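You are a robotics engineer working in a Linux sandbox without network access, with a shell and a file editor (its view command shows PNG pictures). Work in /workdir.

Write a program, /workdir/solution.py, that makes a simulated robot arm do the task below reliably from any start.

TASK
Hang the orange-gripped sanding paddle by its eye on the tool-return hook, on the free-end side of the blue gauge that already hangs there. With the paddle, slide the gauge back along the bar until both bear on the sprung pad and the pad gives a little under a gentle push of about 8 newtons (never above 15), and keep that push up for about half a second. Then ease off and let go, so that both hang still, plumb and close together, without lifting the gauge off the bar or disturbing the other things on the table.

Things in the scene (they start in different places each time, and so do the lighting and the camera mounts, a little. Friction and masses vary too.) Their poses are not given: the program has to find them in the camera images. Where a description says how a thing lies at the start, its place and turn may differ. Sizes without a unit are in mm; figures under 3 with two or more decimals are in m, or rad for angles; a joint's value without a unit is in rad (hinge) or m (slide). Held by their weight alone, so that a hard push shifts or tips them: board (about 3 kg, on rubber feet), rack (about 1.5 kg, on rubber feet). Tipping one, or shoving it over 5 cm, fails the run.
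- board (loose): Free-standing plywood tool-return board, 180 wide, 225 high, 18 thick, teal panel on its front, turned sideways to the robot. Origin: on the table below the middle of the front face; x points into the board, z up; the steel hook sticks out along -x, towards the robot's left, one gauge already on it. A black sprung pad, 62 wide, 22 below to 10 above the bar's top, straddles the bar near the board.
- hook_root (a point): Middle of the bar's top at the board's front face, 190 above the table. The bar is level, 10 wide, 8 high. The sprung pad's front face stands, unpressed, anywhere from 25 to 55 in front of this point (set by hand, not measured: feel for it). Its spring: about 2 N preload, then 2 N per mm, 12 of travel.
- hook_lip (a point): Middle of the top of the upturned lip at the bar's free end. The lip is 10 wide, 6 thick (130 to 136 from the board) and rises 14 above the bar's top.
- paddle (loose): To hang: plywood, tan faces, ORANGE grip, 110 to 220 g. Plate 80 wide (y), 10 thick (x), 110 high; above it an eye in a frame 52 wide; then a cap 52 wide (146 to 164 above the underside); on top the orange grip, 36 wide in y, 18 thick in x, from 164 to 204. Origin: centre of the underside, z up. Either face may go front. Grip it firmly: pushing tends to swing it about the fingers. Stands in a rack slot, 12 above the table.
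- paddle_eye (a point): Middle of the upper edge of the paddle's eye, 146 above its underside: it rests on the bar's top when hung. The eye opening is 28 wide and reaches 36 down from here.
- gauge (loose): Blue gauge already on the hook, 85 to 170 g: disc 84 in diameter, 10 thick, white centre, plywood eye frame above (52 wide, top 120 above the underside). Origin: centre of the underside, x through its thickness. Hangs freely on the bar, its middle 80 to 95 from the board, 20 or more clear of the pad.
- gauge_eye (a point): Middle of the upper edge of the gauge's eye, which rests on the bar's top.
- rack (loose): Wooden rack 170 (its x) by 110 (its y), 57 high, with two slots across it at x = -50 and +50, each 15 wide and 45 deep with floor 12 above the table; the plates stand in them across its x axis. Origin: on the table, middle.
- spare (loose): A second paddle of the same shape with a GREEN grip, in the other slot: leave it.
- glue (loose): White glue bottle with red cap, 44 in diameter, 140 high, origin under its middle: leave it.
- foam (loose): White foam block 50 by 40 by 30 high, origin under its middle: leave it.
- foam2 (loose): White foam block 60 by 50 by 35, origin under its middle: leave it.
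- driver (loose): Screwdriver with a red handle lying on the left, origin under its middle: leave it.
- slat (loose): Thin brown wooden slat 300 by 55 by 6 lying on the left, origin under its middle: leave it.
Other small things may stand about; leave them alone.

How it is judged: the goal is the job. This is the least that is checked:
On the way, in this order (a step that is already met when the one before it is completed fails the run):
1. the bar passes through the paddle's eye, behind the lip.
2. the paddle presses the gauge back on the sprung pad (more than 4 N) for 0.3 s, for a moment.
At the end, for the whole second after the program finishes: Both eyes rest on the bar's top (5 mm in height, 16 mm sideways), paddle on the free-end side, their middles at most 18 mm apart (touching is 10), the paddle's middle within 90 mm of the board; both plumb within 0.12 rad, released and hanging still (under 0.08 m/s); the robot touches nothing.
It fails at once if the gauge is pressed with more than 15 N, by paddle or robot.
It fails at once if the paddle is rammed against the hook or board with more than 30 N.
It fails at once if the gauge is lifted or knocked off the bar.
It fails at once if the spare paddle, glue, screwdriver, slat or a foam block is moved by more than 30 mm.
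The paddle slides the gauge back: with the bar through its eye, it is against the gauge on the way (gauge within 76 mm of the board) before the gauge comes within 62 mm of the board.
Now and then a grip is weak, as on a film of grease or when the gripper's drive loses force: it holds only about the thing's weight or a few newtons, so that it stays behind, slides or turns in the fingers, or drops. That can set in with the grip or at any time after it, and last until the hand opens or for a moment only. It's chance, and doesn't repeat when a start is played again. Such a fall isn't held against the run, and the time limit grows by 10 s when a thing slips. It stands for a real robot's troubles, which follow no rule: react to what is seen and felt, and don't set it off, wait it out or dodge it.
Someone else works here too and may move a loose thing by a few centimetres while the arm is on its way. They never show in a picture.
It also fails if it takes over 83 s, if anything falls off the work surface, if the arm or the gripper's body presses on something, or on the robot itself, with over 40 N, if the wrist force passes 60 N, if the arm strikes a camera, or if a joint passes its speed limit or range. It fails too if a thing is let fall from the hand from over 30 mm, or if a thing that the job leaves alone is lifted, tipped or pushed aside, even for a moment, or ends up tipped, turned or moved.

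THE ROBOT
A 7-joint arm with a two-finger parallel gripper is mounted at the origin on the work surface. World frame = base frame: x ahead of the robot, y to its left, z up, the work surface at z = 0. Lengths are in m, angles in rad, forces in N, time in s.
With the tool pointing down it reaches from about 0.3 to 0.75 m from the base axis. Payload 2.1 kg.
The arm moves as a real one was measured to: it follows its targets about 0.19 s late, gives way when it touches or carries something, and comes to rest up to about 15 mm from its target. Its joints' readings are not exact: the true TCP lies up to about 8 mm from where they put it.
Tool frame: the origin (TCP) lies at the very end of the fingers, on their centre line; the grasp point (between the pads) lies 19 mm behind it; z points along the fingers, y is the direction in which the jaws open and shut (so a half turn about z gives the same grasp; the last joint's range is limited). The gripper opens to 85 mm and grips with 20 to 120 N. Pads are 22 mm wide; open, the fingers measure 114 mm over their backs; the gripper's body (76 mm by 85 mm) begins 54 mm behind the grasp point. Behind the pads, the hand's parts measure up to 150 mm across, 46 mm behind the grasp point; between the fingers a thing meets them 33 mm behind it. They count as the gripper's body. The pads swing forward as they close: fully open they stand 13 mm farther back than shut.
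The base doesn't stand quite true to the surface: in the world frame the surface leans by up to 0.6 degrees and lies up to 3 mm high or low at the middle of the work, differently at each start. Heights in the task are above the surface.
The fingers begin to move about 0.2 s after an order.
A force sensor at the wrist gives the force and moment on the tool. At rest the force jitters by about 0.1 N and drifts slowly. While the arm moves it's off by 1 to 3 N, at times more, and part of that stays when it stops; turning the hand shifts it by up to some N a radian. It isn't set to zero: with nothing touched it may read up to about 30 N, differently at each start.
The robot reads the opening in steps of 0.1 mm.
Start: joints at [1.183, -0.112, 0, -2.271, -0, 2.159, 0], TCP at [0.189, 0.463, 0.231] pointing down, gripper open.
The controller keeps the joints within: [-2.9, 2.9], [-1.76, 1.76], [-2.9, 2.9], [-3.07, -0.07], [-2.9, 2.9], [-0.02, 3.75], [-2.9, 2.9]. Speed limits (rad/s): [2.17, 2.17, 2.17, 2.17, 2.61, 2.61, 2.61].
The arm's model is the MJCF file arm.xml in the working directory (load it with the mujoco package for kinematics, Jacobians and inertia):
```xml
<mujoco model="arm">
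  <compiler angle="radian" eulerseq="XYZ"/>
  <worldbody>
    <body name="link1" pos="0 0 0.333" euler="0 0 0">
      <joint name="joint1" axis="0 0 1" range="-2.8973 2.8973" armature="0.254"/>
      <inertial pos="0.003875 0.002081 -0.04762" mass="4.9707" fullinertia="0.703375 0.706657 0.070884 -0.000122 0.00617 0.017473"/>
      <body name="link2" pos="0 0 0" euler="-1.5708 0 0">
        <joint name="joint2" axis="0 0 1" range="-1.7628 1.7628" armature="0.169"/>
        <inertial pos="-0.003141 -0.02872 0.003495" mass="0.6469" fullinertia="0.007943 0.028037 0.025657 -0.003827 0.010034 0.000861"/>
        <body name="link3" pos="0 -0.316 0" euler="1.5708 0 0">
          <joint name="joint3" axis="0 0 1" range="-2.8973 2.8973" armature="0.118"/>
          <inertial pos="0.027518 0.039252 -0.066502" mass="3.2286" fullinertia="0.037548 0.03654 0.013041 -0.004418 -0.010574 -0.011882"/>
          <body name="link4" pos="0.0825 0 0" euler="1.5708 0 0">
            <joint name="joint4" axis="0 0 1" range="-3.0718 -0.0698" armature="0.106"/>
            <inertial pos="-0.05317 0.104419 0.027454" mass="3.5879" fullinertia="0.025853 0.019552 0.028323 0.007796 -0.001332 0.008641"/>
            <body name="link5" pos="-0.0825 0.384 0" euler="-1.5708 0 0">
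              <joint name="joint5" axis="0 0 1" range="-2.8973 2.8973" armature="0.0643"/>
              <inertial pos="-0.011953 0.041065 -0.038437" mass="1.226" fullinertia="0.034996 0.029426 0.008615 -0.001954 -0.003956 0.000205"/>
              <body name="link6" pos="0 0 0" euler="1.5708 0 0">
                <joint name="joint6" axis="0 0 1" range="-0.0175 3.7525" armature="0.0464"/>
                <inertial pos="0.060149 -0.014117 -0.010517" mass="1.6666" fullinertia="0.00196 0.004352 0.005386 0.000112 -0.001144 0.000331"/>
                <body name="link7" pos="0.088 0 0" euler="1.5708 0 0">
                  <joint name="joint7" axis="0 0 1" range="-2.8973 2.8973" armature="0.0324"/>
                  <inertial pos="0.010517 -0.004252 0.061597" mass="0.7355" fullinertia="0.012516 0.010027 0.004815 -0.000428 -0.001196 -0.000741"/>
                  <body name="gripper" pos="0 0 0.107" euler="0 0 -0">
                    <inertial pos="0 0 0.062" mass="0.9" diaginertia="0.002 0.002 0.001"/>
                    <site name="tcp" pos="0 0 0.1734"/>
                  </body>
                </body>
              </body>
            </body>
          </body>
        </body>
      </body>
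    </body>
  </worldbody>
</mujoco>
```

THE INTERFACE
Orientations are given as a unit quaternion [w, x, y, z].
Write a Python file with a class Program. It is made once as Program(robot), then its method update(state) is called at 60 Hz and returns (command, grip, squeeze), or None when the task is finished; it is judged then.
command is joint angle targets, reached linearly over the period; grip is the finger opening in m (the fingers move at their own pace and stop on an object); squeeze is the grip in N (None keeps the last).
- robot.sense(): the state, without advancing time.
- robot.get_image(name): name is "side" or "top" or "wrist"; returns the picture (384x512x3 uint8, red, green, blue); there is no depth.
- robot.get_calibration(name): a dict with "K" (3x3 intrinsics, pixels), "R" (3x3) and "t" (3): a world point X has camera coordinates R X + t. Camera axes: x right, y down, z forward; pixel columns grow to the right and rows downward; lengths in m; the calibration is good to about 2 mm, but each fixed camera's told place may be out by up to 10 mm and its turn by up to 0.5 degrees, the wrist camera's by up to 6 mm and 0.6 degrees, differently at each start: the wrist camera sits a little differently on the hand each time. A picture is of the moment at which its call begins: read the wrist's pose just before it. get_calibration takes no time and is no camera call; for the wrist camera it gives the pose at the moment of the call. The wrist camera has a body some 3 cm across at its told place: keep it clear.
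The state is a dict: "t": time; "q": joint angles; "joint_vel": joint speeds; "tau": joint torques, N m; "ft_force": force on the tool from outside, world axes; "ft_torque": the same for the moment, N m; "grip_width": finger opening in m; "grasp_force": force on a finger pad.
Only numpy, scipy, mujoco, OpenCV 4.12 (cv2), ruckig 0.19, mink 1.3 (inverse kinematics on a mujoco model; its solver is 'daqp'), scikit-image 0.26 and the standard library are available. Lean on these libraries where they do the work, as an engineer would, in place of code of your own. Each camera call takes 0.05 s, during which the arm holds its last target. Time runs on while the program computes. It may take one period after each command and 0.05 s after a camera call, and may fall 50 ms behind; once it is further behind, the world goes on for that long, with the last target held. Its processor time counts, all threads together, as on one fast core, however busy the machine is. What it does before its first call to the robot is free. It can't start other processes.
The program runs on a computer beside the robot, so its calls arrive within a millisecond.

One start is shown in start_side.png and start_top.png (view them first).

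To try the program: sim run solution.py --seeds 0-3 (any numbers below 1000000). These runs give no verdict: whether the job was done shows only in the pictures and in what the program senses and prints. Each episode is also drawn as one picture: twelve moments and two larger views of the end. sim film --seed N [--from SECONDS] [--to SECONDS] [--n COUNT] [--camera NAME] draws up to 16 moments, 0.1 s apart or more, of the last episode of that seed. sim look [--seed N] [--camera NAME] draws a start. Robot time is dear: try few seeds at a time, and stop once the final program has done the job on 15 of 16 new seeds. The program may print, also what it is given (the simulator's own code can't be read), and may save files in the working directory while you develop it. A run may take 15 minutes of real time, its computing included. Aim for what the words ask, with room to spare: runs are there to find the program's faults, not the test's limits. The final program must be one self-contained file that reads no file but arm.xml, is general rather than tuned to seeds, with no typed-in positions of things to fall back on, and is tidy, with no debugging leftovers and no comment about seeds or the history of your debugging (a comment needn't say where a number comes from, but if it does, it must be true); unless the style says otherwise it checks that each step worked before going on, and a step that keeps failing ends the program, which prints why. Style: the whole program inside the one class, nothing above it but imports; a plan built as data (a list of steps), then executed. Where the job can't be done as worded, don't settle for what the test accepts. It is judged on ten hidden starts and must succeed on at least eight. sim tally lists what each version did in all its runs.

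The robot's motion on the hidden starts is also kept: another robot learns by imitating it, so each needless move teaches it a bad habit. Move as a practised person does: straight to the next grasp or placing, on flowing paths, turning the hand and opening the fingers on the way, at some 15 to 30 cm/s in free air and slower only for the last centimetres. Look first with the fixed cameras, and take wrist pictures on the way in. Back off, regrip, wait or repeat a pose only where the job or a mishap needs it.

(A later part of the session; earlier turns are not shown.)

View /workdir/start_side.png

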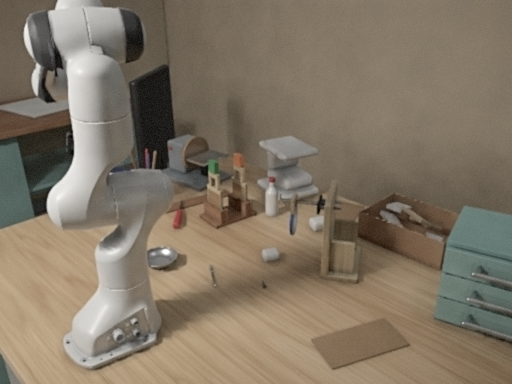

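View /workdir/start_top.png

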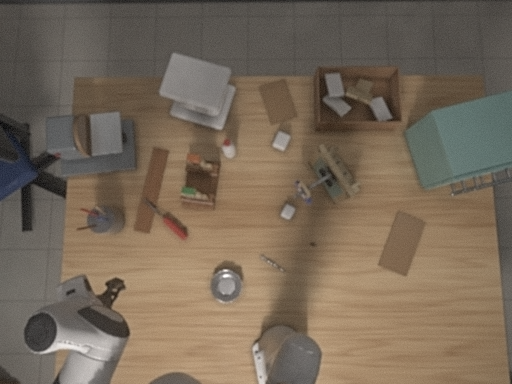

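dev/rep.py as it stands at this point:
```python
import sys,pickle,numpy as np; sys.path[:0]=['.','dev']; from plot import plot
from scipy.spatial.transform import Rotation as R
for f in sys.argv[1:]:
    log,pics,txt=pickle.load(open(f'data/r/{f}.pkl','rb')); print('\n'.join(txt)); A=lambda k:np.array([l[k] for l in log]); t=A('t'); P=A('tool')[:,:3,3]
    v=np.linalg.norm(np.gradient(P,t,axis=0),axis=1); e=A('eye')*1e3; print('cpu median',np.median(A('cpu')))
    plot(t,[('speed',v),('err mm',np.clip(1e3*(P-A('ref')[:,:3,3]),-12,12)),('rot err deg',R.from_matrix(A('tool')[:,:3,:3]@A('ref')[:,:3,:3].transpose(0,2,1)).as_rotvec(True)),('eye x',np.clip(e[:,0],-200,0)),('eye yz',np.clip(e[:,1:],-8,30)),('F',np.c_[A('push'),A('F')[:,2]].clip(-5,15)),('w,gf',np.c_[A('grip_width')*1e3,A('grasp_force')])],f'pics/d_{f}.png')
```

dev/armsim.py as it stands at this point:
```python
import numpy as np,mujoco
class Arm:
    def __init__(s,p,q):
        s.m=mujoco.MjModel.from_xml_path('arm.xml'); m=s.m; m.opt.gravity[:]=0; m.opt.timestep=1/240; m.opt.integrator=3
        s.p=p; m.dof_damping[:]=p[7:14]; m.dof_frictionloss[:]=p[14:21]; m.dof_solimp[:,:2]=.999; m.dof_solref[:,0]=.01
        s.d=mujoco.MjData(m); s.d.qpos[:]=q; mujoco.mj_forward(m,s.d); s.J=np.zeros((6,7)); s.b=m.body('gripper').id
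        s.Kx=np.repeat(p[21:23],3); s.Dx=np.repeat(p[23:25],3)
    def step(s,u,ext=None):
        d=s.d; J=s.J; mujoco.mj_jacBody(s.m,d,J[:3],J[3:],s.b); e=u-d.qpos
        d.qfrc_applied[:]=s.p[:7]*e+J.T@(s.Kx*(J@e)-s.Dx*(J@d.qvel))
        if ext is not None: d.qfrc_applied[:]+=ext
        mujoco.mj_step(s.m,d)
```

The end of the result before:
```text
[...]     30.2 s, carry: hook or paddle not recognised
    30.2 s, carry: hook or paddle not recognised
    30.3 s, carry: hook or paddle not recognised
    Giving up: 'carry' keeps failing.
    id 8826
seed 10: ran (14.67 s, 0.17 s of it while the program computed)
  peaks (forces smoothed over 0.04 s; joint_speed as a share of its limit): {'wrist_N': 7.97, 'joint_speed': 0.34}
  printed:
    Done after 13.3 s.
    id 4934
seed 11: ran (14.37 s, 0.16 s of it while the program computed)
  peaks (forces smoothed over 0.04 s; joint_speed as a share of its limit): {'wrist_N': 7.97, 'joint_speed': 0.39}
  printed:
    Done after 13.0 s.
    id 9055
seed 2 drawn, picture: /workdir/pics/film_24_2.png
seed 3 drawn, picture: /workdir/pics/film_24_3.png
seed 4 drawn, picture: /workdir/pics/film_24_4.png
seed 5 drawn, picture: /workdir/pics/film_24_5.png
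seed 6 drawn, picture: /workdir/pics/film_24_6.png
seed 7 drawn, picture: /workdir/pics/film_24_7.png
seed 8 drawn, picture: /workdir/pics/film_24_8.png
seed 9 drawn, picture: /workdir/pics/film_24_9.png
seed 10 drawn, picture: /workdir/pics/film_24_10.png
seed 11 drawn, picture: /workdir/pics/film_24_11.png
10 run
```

```bash
cd /workdir; python dev/rep.py 8156 7331 4010 8826 | cut -c1-130 | awk '$1<16 || $1=="cpu"'
```

View /workdir/pics/d_8156.png

View /workdir/pics/film_24_4.png

View /workdir/pics/d_4010.png

```text
0.00 STEP survey
0.17 STEP reach
1.18    paddle True [0.64] [522.4, 337.1, 165.0, 0.2, 0.1, -1.2] 21ms
1.49    paddle True [0.73] [521.2, 335.6, 163.9, -0.1, -0.1, -1.2] 19ms
1.81    paddle True [0.95] [521.2, 335.3, 162.6, -0.1, -0.5, -0.6] 14ms
2.12    paddle True [0.88] [521.0, 334.9, 164.1, 0.1, -0.3, -1.0] 14ms
2.44    paddle True [0.86] [520.0, 335.7, 162.4, 0.1, 0.0, -0.3] 15ms
2.54 STEP grip
3.01 STEP lift
3.48    held   True [0.55, 0.8] [0.7, -0.3, 43.5, 179.7, -0.0, 90.0] 66ms
4.83    -> the paddle slipped in the fingers
4.83 STEP reach
4.91    paddle False [0.35] [520.0, 335.7, 162.4, 0.1, 0.0, -0.3] 17ms
5.22    paddle False [0.32] [520.0, 335.7, 162.4, 0.1, 0.0, -0.3] 17ms
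5.54    paddle False [0.33] [520.0, 335.7, 162.4, 0.1, 0.0, -0.3] 15ms
5.86    paddle False [0.39] [520.0, 335.7, 162.4, 0.1, 0.0, -0.3] 13ms
6.17    paddle False [0.39] [520.0, 335.7, 162.4, 0.1, 0.0, -0.3] 13ms
6.49    paddle False [0.43] [520.0, 335.7, 162.4, 0.1, 0.0, -0.3] 16ms
6.81    paddle False [0.42] [520.0, 335.7, 162.4, 0.1, 0.0, -0.3] 14ms
7.12    paddle False [0.41] [520.0, 335.7, 162.4, 0.1, 0.0, -0.3] 13ms
7.26    -> the paddle is not where it was
7.26 STEP reach
7.28    -> the paddle is not where it was
7.28 STEP reach
7.29    -> the paddle is not where it was
7.29 STEP reach
7.31    -> the paddle is not where it was
7.31 mount [-1.8, -1.5, 3.5, -0.0, 0.0, -0.0]
cpu median 0.0004488730000000718
0.00 STEP survey
0.17 STEP reach
1.19    paddle True [0.65] [499.2, 271.6, 166.5, 0.7, -0.6, 11.5] 16ms
1.51    paddle True [0.79] [499.9, 270.3, 162.9, 0.4, -0.3, 12.1] 16ms
1.82    paddle True [0.9] [498.6, 269.1, 163.7, 0.1, -0.7, 12.2] 15ms
2.14    paddle True [0.83] [497.9, 269.4, 162.3, 0.1, -0.3, 12.4] 14ms
2.46    paddle True [0.75] [497.8, 269.4, 163.2, 0.2, -0.5, 12.3] 17ms
2.52 STEP grip
2.99 STEP lift
3.48    held   True [0.69] [0.3, 0.0, 25.7, 179.9, -0.0, 90.0] 0ms
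3.59 STEP carry
4.66    held   True [0.67] [0.5, -0.1, 25.7, 180.0, 0.1, 90.0] 3ms
4.66    board  True [0.75] [581.4, -130.6, 191.3, 0.9, -0.4, -70.6] 27ms
4.97    held   True [0.68] [1.0, -0.1, 26.6, 179.8, 0.1, 90.0] 2ms
4.97    board  True [0.8] [581.3, -131.0, 192.4, 1.2, -0.4, -70.9] 31ms
5.29    held   True [0.69] [1.1, -0.1, 26.6, 179.7, 0.2, 90.0] 4ms
5.29    board  True [0.8] [580.2, -130.4, 193.6, 1.0, -0.6, -70.9] 23ms
5.53 STEP thread
6.42 STEP press
11.21 STEP release
13.43    board  True [0.52] [579.0, -125.8, 183.7, 0.1, -0.4, -71.3] 13ms
13.43    paddle True [0.89] [567.6, -89.8, 190.2, -0.0, -0.3, -70.4] 19ms
13.43    -> the paddle does not hang right
13.43 STEP reach
13.74    paddle True [0.85] [567.8, -89.6, 188.6, 0.0, -0.2, -70.3] 14ms
14.07    paddle True [0.77] [567.3, -89.1, 188.5, 0.2, -0.2, -69.5] 18ms
14.41    paddle True [0.86] [567.0, -89.0, 190.4, 0.1, -0.2, -69.8] 15ms
14.62 STEP grip
15.09 STEP lift
15.56    held   True [0.84] [-0.6, -0.3, 23.2, -179.4, -0.0, 90.0] 2ms
15.88 STEP carry
15.96    held   True [0.81] [-0.6, -0.3, 23.3, -179.6, 0.1, 89.9] 1ms
15.96    board  False [0.44] [579.0, -125.8, 183.7, 0.1, -0.4, -71.3] 15ms
cpu median 0.00022593749999993973
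0.00 STEP survey
0.17 STEP reach
1.73    paddle True [0.56] [551.9, 119.1, 157.5, -0.1, -0.3, -20.7] 20ms
2.05    paddle True [0.6] [550.5, 118.9, 160.3, 0.1, -1.1, -20.5] 17ms
2.37    paddle True [0.84] [549.9, 120.0, 158.6, 0.0, -0.3, -20.4] 14ms
2.68    paddle True [0.73] [549.9, 120.8, 157.4, 0.0, -0.3, -21.5] 16ms
3.00    paddle True [0.8] [549.3, 121.8, 157.7, 0.3, 0.2, -20.1] 27ms
3.20 STEP grip
3.67 STEP lift
4.13    held   True [0.7] [-0.8, -0.8, 25.7, 179.1, -0.1, 90.0] 4ms
4.27 STEP carry
5.05    held   True [0.79] [-0.6, -0.9, 26.0, 179.1, -0.2, 90.1] 2ms
5.05    board  True [0.8] [540.6, -153.0, 189.0, 0.0, -0.3, -64.3] 32ms
5.37    held   True [0.8] [-0.6, -0.8, 25.9, 179.2, -0.2, 90.1] 4ms
5.37    board  True [0.77] [541.4, -152.2, 190.3, 0.1, -0.3, -64.4] 28ms
5.68    held   True [0.8] [-0.6, -0.8, 25.9, 179.1, -0.2, 90.1] 1ms
5.68    board  True [0.79] [542.7, -151.3, 189.8, 0.2, -0.4, -64.3] 23ms
6.00    held   True [0.76] [-0.8, -0.7, 25.8, 179.2, -0.2, 90.1] 1ms
6.00    board  True [0.76] [543.0, -150.6, 189.8, 0.3, -0.5, -64.1] 25ms
6.00 STEP thread
6.88 STEP press
11.72 STEP release
13.65    board  True [0.56] [540.4, -146.7, 182.1, 0.2, -0.3, -65.5] 17ms
13.65    paddle True [0.92] [521.9, -110.5, 189.5, -0.2, -0.6, -63.7] 15ms
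13.65    -> the paddle does not hang right
13.65 STEP reach
13.97    paddle True [0.87] [522.2, -110.5, 188.6, -0.3, -0.8, -64.1] 15ms
14.30    paddle True [0.9] [522.5, -110.1, 186.2, -0.3, 0.0, -64.0] 17ms
14.62    paddle True [0.87] [521.9, -109.8, 188.1, -0.0, -0.5, -63.5] 19ms
14.83 STEP grip
15.30 STEP lift
15.77    held   True [0.79] [0.7, -0.7, 24.0, 179.8, -0.1, 90.0] 2ms
cpu median 0.00038061799999999923
0.00 STEP survey
0.17 STEP reach
1.74    paddle True [0.57] [578.7, 132.2, 161.5, -0.4, 0.4, -32.1] 17ms
2.06    paddle True [0.6] [580.4, 130.8, 158.7, -0.5, -1.3, -31.9] 26ms
2.38    paddle True [0.96] [578.0, 131.1, 161.0, -0.2, -0.4, -32.0] 14ms
2.69    paddle True [0.87] [578.0, 131.7, 159.9, -0.2, -0.3, -32.8] 14ms
3.01    paddle True [0.78] [577.9, 132.7, 158.7, -0.3, -0.4, -32.9] 19ms
3.09 STEP grip
3.56 STEP lift
4.03    held   True [0.75] [0.9, -0.1, 24.8, 179.6, -0.1, 90.0] 5ms
4.14 STEP carry
5.28    held   True [0.73] [1.1, -0.5, 25.3, 179.5, -0.2, 90.0] 4ms
5.28    board  True [0.71] [598.7, -333.2, 194.3, -0.4, 0.1, -64.2] 19ms
5.59    held   True [0.63] [1.6, -0.6, 25.9, 179.2, -0.2, 90.1] 1ms
5.59    board  True [0.7] [597.6, -330.3, 191.8, -0.5, -1.0, -64.5] 31ms
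5.91    held   True [0.71] [1.9, -0.7, 26.1, 179.1, -0.1, 90.1] 4ms
5.91    board  True [0.78] [597.7, -328.4, 191.6, -0.6, -1.0, -64.6] 23ms
6.22    held   True [0.72] [1.8, -0.7, 26.1, 179.2, -0.1, 90.1] 4ms
6.22    board  True [0.77] [597.8, -326.8, 192.7, -0.6, -1.1, -64.5] 31ms
6.24 STEP thread
7.14 STEP press
12.99 STEP release
15.03    board  True [0.52] [595.5, -323.4, 183.9, 0.1, -0.2, -65.3] 17ms
15.03    paddle True [0.73] [577.4, -289.9, 192.4, -0.0, -0.6, -63.4] 18ms
15.03    -> the paddle does not hang right
15.03 STEP reach
15.34    paddle True [0.8] [577.2, -290.0, 192.4, 0.0, 0.2, -63.3] 15ms
15.68    paddle True [0.74] [576.9, -289.7, 192.4, -0.1, 0.1, -62.2] 15ms
15.99    paddle True [0.73] [577.9, -288.2, 190.6, -0.3, -0.1, -62.5] 18ms
cpu median 0.0003669725000000623
```

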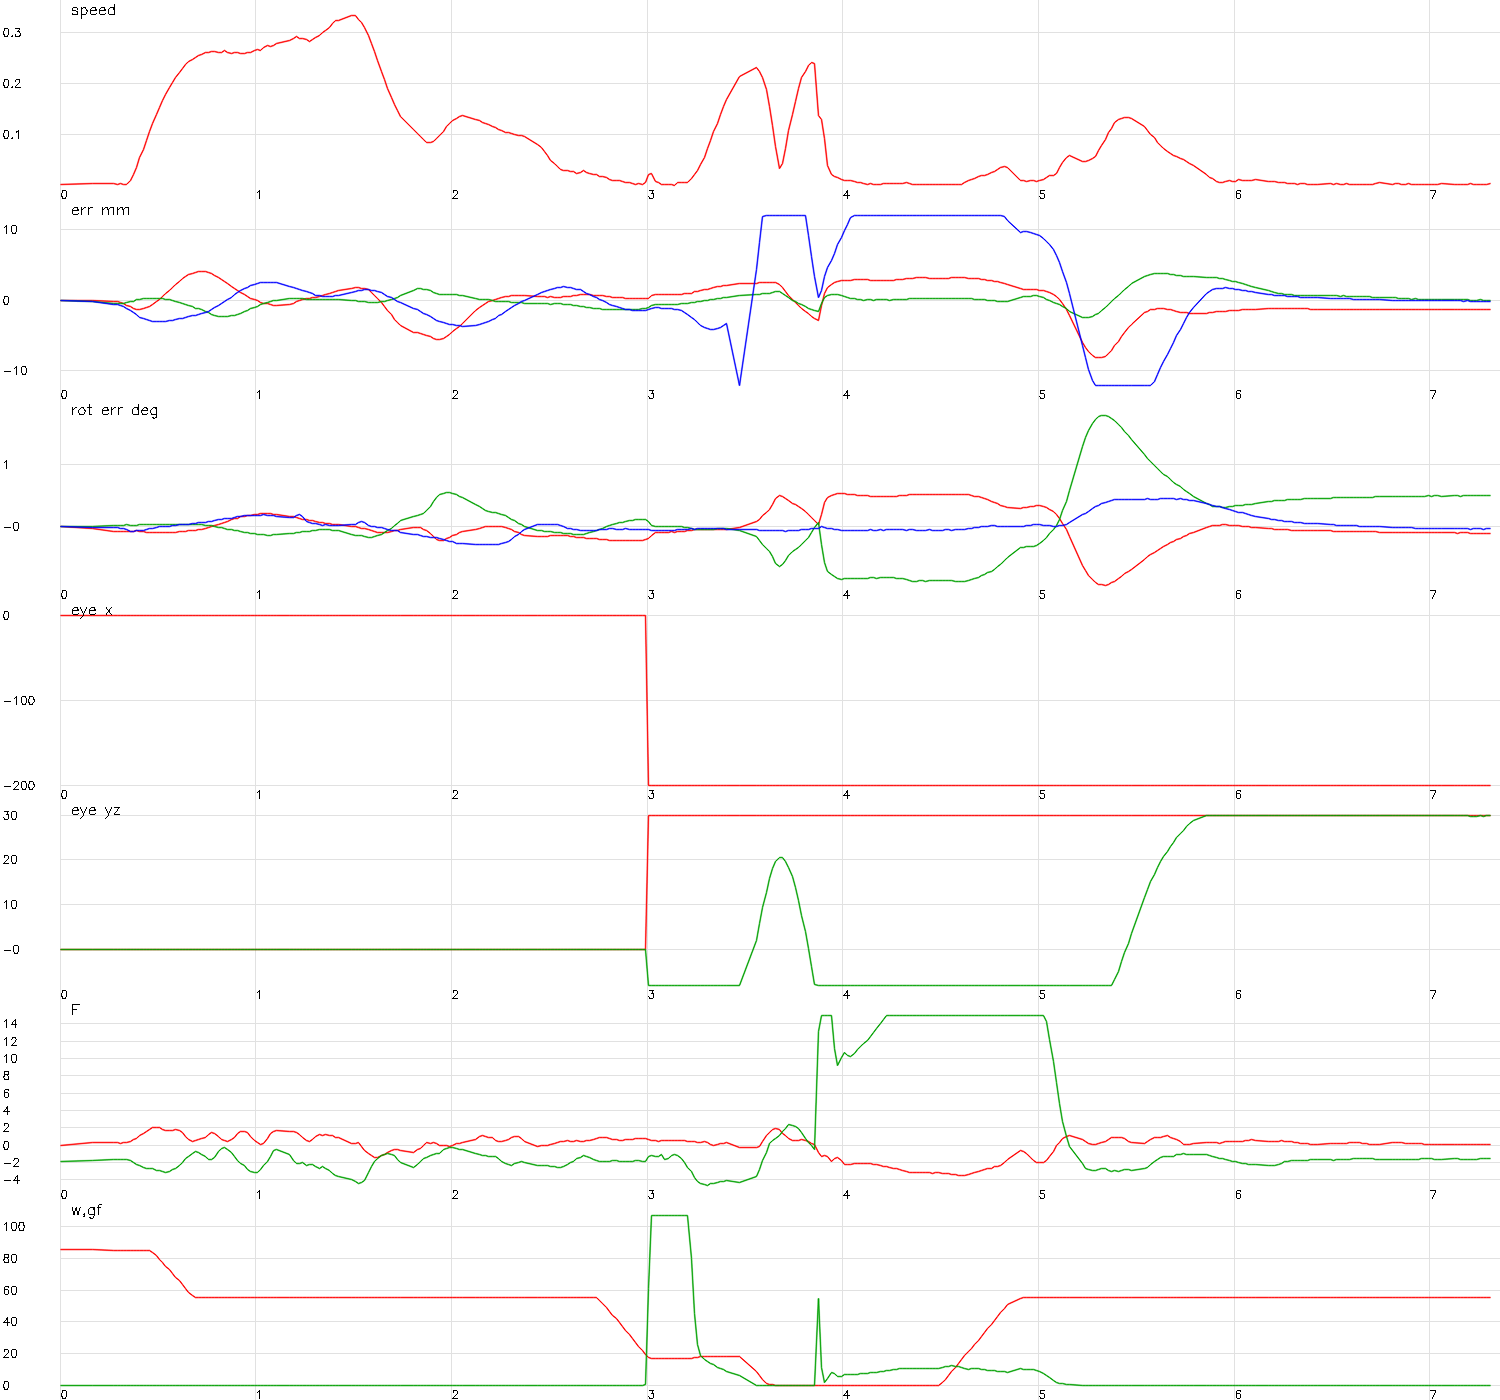

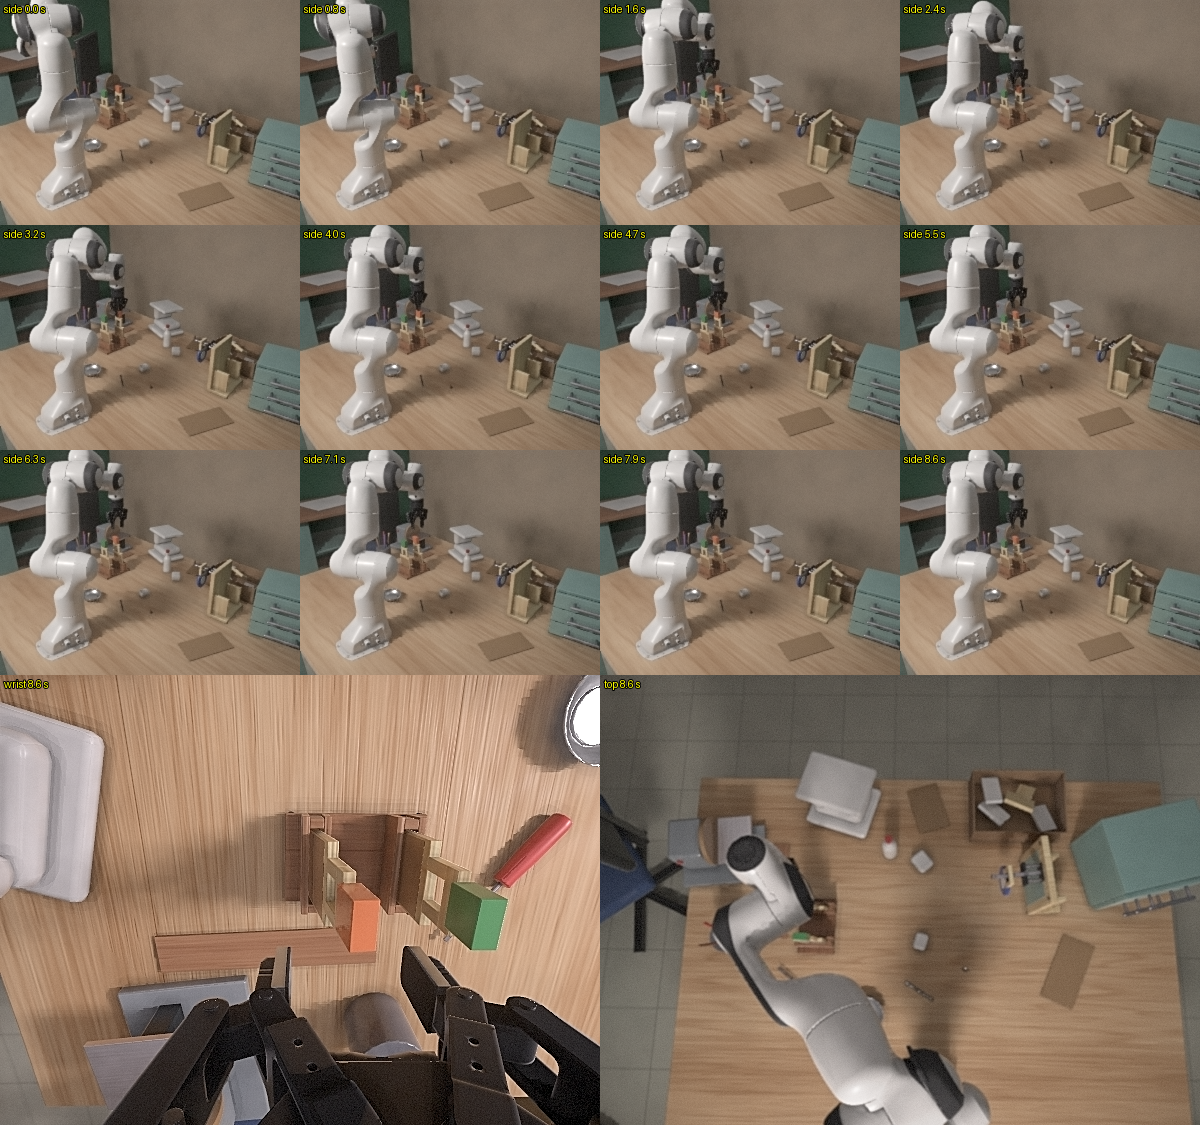

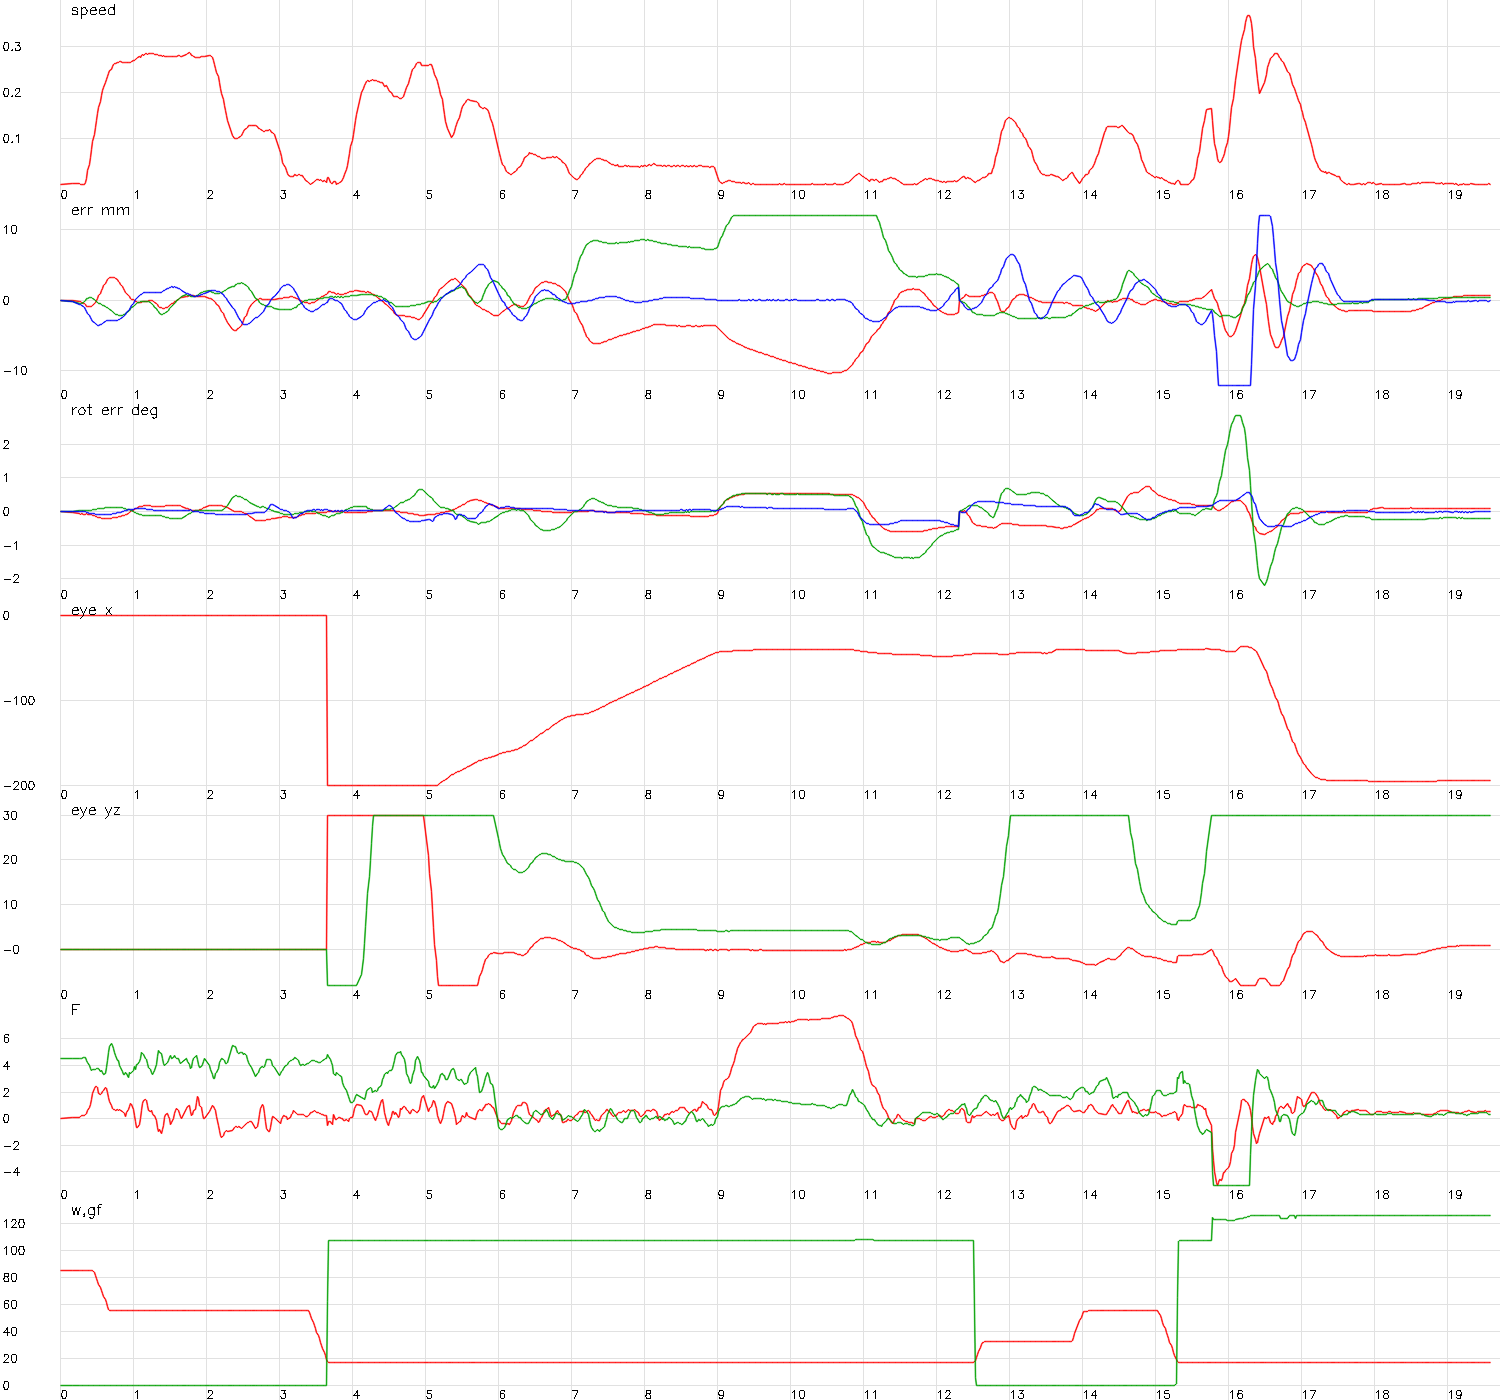

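```bash
cd /workdir; cat > dev/ident3.py <<'E'
import pickle,sys,numpy as np,mujoco
sys.path.insert(0,'dev'); from armsim import Arm
from scipy.optimize import least_squares
from multiprocessing import Pool
np.set_printoptions(precision=2,suppress=True,linewidth=160)
def one(f):
    log=pickle.load(open(f'data/r/{f}.pkl','rb'))[0]; A=lambda k:np.array([l[k] for l in log]); t,c,q=A('t'),A('cmd'),A('q'); st=A('stage')
    tl=t[st=='lift'][0]+.1; te=t[st=='press'][0]+1.2; tc=np.ravel(np.c_[t,t+1/60-1e-4]); cc=np.stack([np.r_[c[:1],c[:-1]],c],1).reshape(-1,7)
    def res(x):
        p=np.exp(x); tt=np.arange(t[0],te,1/240); u=np.stack([np.interp(tt-p[25],tc,y) for y in cc.T],1); a=Arm(p,q[0]); Q=[]
        for ti,ui in zip(tt,u): Q.append(a.d.qpos.copy()); a.step(ui,-a.J[2]*p[26]*(ti>tl))
        return np.r_[(np.array(Q)[::8]-np.stack([np.interp(tt[::8],t,y) for y in q.T],1)).ravel()*1e3,10*(x-x0)]
    x0=np.log([40,30,50,25,35,25,10,7,5,6,4,5,3,1.4,.9,.9,.8,.6,.8,.7,.35,350,15,30,2,.05,1.6])
    o=least_squares(res,x0,lambda x:(np.array([res(x+.03*e) for e in np.eye(27)])-res(x)).T/.03,max_nfev=10); p=np.exp(o.x); print(f,np.std(o.fun).round(2),p[:7],p[7:14],p[14:21],p[21:],sep='\n  '); return p
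with Pool(4) as P: R=P.map(one,['6918','9469','4010','8826','7512','5329','4934','9055'])
print(np.exp(np.log(R).mean(0))); np.save('data/armp2.npy',np.exp(np.log(R).mean(0)))
E
OMP_NUM_THREADS=1 python dev/ident3.py
cat > dev/stat.py <<'E'
import sys,pickle,glob,os,numpy as np
np.set_printoptions(precision=1,suppress=True,linewidth=170)
for f in sys.argv[1:] or sorted(glob.glob('data/r/*.pkl'),key=os.path.getmtime):
    f=f if '/' in f else f'data/r/{f}.pkl'
    log,pics,txt=pickle.load(open(f,'rb')); A=lambda k:np.array([l[k] for l in log]); st=A('stage'); e=A('eye')*1e3; t=A('t'); push=A('push')
    if 'press' not in st: continue
    th=(st=='thread')&(e[:,0]>-142)&(e[:,0]<-124); pr=st=='press'; k=np.flatnonzero(pr)[push[pr].argmax()]; o=np.flatnonzero((t>t[k])&(A('grip_width')>.02))
    if not len(o) or not th.any(): continue
    o=o[0]; fin=[p for p in pics if p['t']>t[o]]; P=[x[1] for x in fin[0]['fits'] if x[0]=='paddle'][-1] if fin else np.eye(4); h=(np.linalg.inv(log[k]['board'])@P)[:3,3]*1e3
    print(f[7:-4],'T%.1f'%t[-1],'lip yz',np.abs(e[th,1:]-(0,20)).max(0),'peak %.1f >7: %.2fs'%(push[k],(pr&(push>7)).sum()/60),'x %.1f'%e[k,0],'open',e[o]-(e[k,0],0,0),'final',h-(e[k,0],0,0))
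E
mv dev/stat.py dev/stats_.py; python dev/stats_.py
```

```text
6918
  1.86
  [36.86 20.95 49.33 23.36 40.95 19.11  8.87]
  [4.97 5.28 6.   5.57 6.86 1.73 1.17]
  [0.96 0.89 0.81 0.63 0.81 0.64 0.35]
  [416.41  15.82  39.81   1.99   0.06   4.33]
5329
  2.11
  [31.07 23.5  38.14 21.98 27.66 22.6  14.5 ]
  [4.42 5.72 5.04 5.36 5.4  2.2  1.94]
  [0.99 0.92 0.79 0.61 0.7  0.78 0.42]
  [407.03  18.05  37.81   2.29   0.06   4.29]
9469
  2.0
  [23.15 20.68 48.49 25.59 46.27 25.34 15.02]
  [3.53 5.58 5.69 5.77 5.69 2.5  1.97]
  [0.88 0.87 0.72 0.71 1.01 0.81 0.44]
  [434.91  18.17  39.95   2.22   0.06   4.64]
9055
  2.1
  [37.09 20.03 48.78 26.04 34.58 24.91 15.65]
  [5.06 5.45 6.03 5.6  5.45 2.29 2.01]
  [1.22 0.92 1.02 0.74 0.86 0.87 0.49]
  [439.09  21.26  38.26   2.63   0.07   4.81]
8826
  2.05
  [37.47 20.97 51.54 19.54 39.65 20.99  9.26]
  [5.21 5.48 6.   4.99 5.12 2.23 1.34]
  [1.16 0.81 0.81 0.55 0.88 0.72 0.34]
  [377.6   17.41  37.43   2.3    0.06   3.95]
7512
  1.92
  [32.18 22.74 48.85 21.71 27.82 21.03 12.7 ]
  [4.34 5.88 6.01 5.26 4.94 2.08 1.72]
  [1.16 0.88 0.95 0.66 0.68 0.68 0.37]
  [421.12  16.57  38.32   2.09   0.06   4.12]
4010
  2.07
  [58.62 25.49 61.35 29.55 64.23 23.49 10.74]
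  [8.02 6.59 5.99 6.62 7.1  1.91 1.37]
  [1.2  0.76 0.7  0.72 1.27 0.86 0.43]
  [399.62  20.95  34.5    2.49   0.07   4.08]
4934
  1.87
  [34.94 23.54 49.82 21.   42.87 20.18  9.94]
  [4.84 5.51 6.   5.34 6.97 1.98 1.3 ]
  [0.97 0.92 0.84 0.58 0.82 0.65 0.36]
  [408.64  15.27  39.16   1.94   0.06   4.12]
[ 35.33  22.17  49.18  23.41  39.14  22.11  11.81   4.92   5.67   5.84   5.55   5.88   2.1    1.57   1.06   0.87   0.82   0.65   0.86   0.75   0.4  412.63
  17.82  38.12   2.23   0.06   4.28]
6918 T14.4 lip yz [1.6 2.2] peak 7.3 >7: 0.75s x -52.6 open [-4.6 -1.  -2.5] final [-3.4 -0.6 -3.9]
9469 T15.1 lip yz [1.5 3.1] peak 8.3 >7: 0.90s x -52.4 open [-4.7  1.4 -1.5] final [-4.   1.2 -1.8]
7634 T12.7 lip yz [2.3 1.7] peak 7.7 >7: 0.95s x -58.5 open [-4.1  0.8 -1.5] final [-3.7  1.  -4. ]
7512 T13.1 lip yz [0.7 1.3] peak 8.1 >7: 0.95s x -39.0 open [-5.  -0.2 -2.8] final [-2.9 -0.8 -2.6]
5611 T13.5 lip yz [2.1 0.9] peak 7.7 >7: 1.02s x -44.3 open [-4.4  0.  -0.8] final [-4.2 -0.1 -1.7]
5329 T13.3 lip yz [2.1 1.3] peak 8.0 >7: 0.88s x -43.7 open [-4.8  0.1  0.5] final [-4.2  0.1  0.9]
7331 T20.6 lip yz [2.2 1.2] peak 7.7 >7: 0.97s x -38.7 open [-4.2  0.5 -1.5] final [-3.9  1.3 -3.1]
4010 T19.6 lip yz [2.6 1.4] peak 7.8 >7: 1.35s x -40.5 open [-4.9 -1.   1.5] final [-4.7 -1.4  0.1]
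4934 T13.3 lip yz [2.  1.2] peak 8.0 >7: 0.87s x -48.5 open [-4.7  1.  -1.7] final [-3.7  1.1 -2.1]
9055 T13.0 lip yz [2.1 1.2] peak 7.9 >7: 0.85s x -65.7 open [-4.5 -0.   1.4] final [-4.2 -0.3  1.1]
8826 T30.3 lip yz [1.8 1.4] peak 9.5 >7: 2.17s x -36.5 open [-6.2 -0.9 -1.1] final [-5.6 -2.5  0.5]
```

View /workdir/pics/d_8826.png

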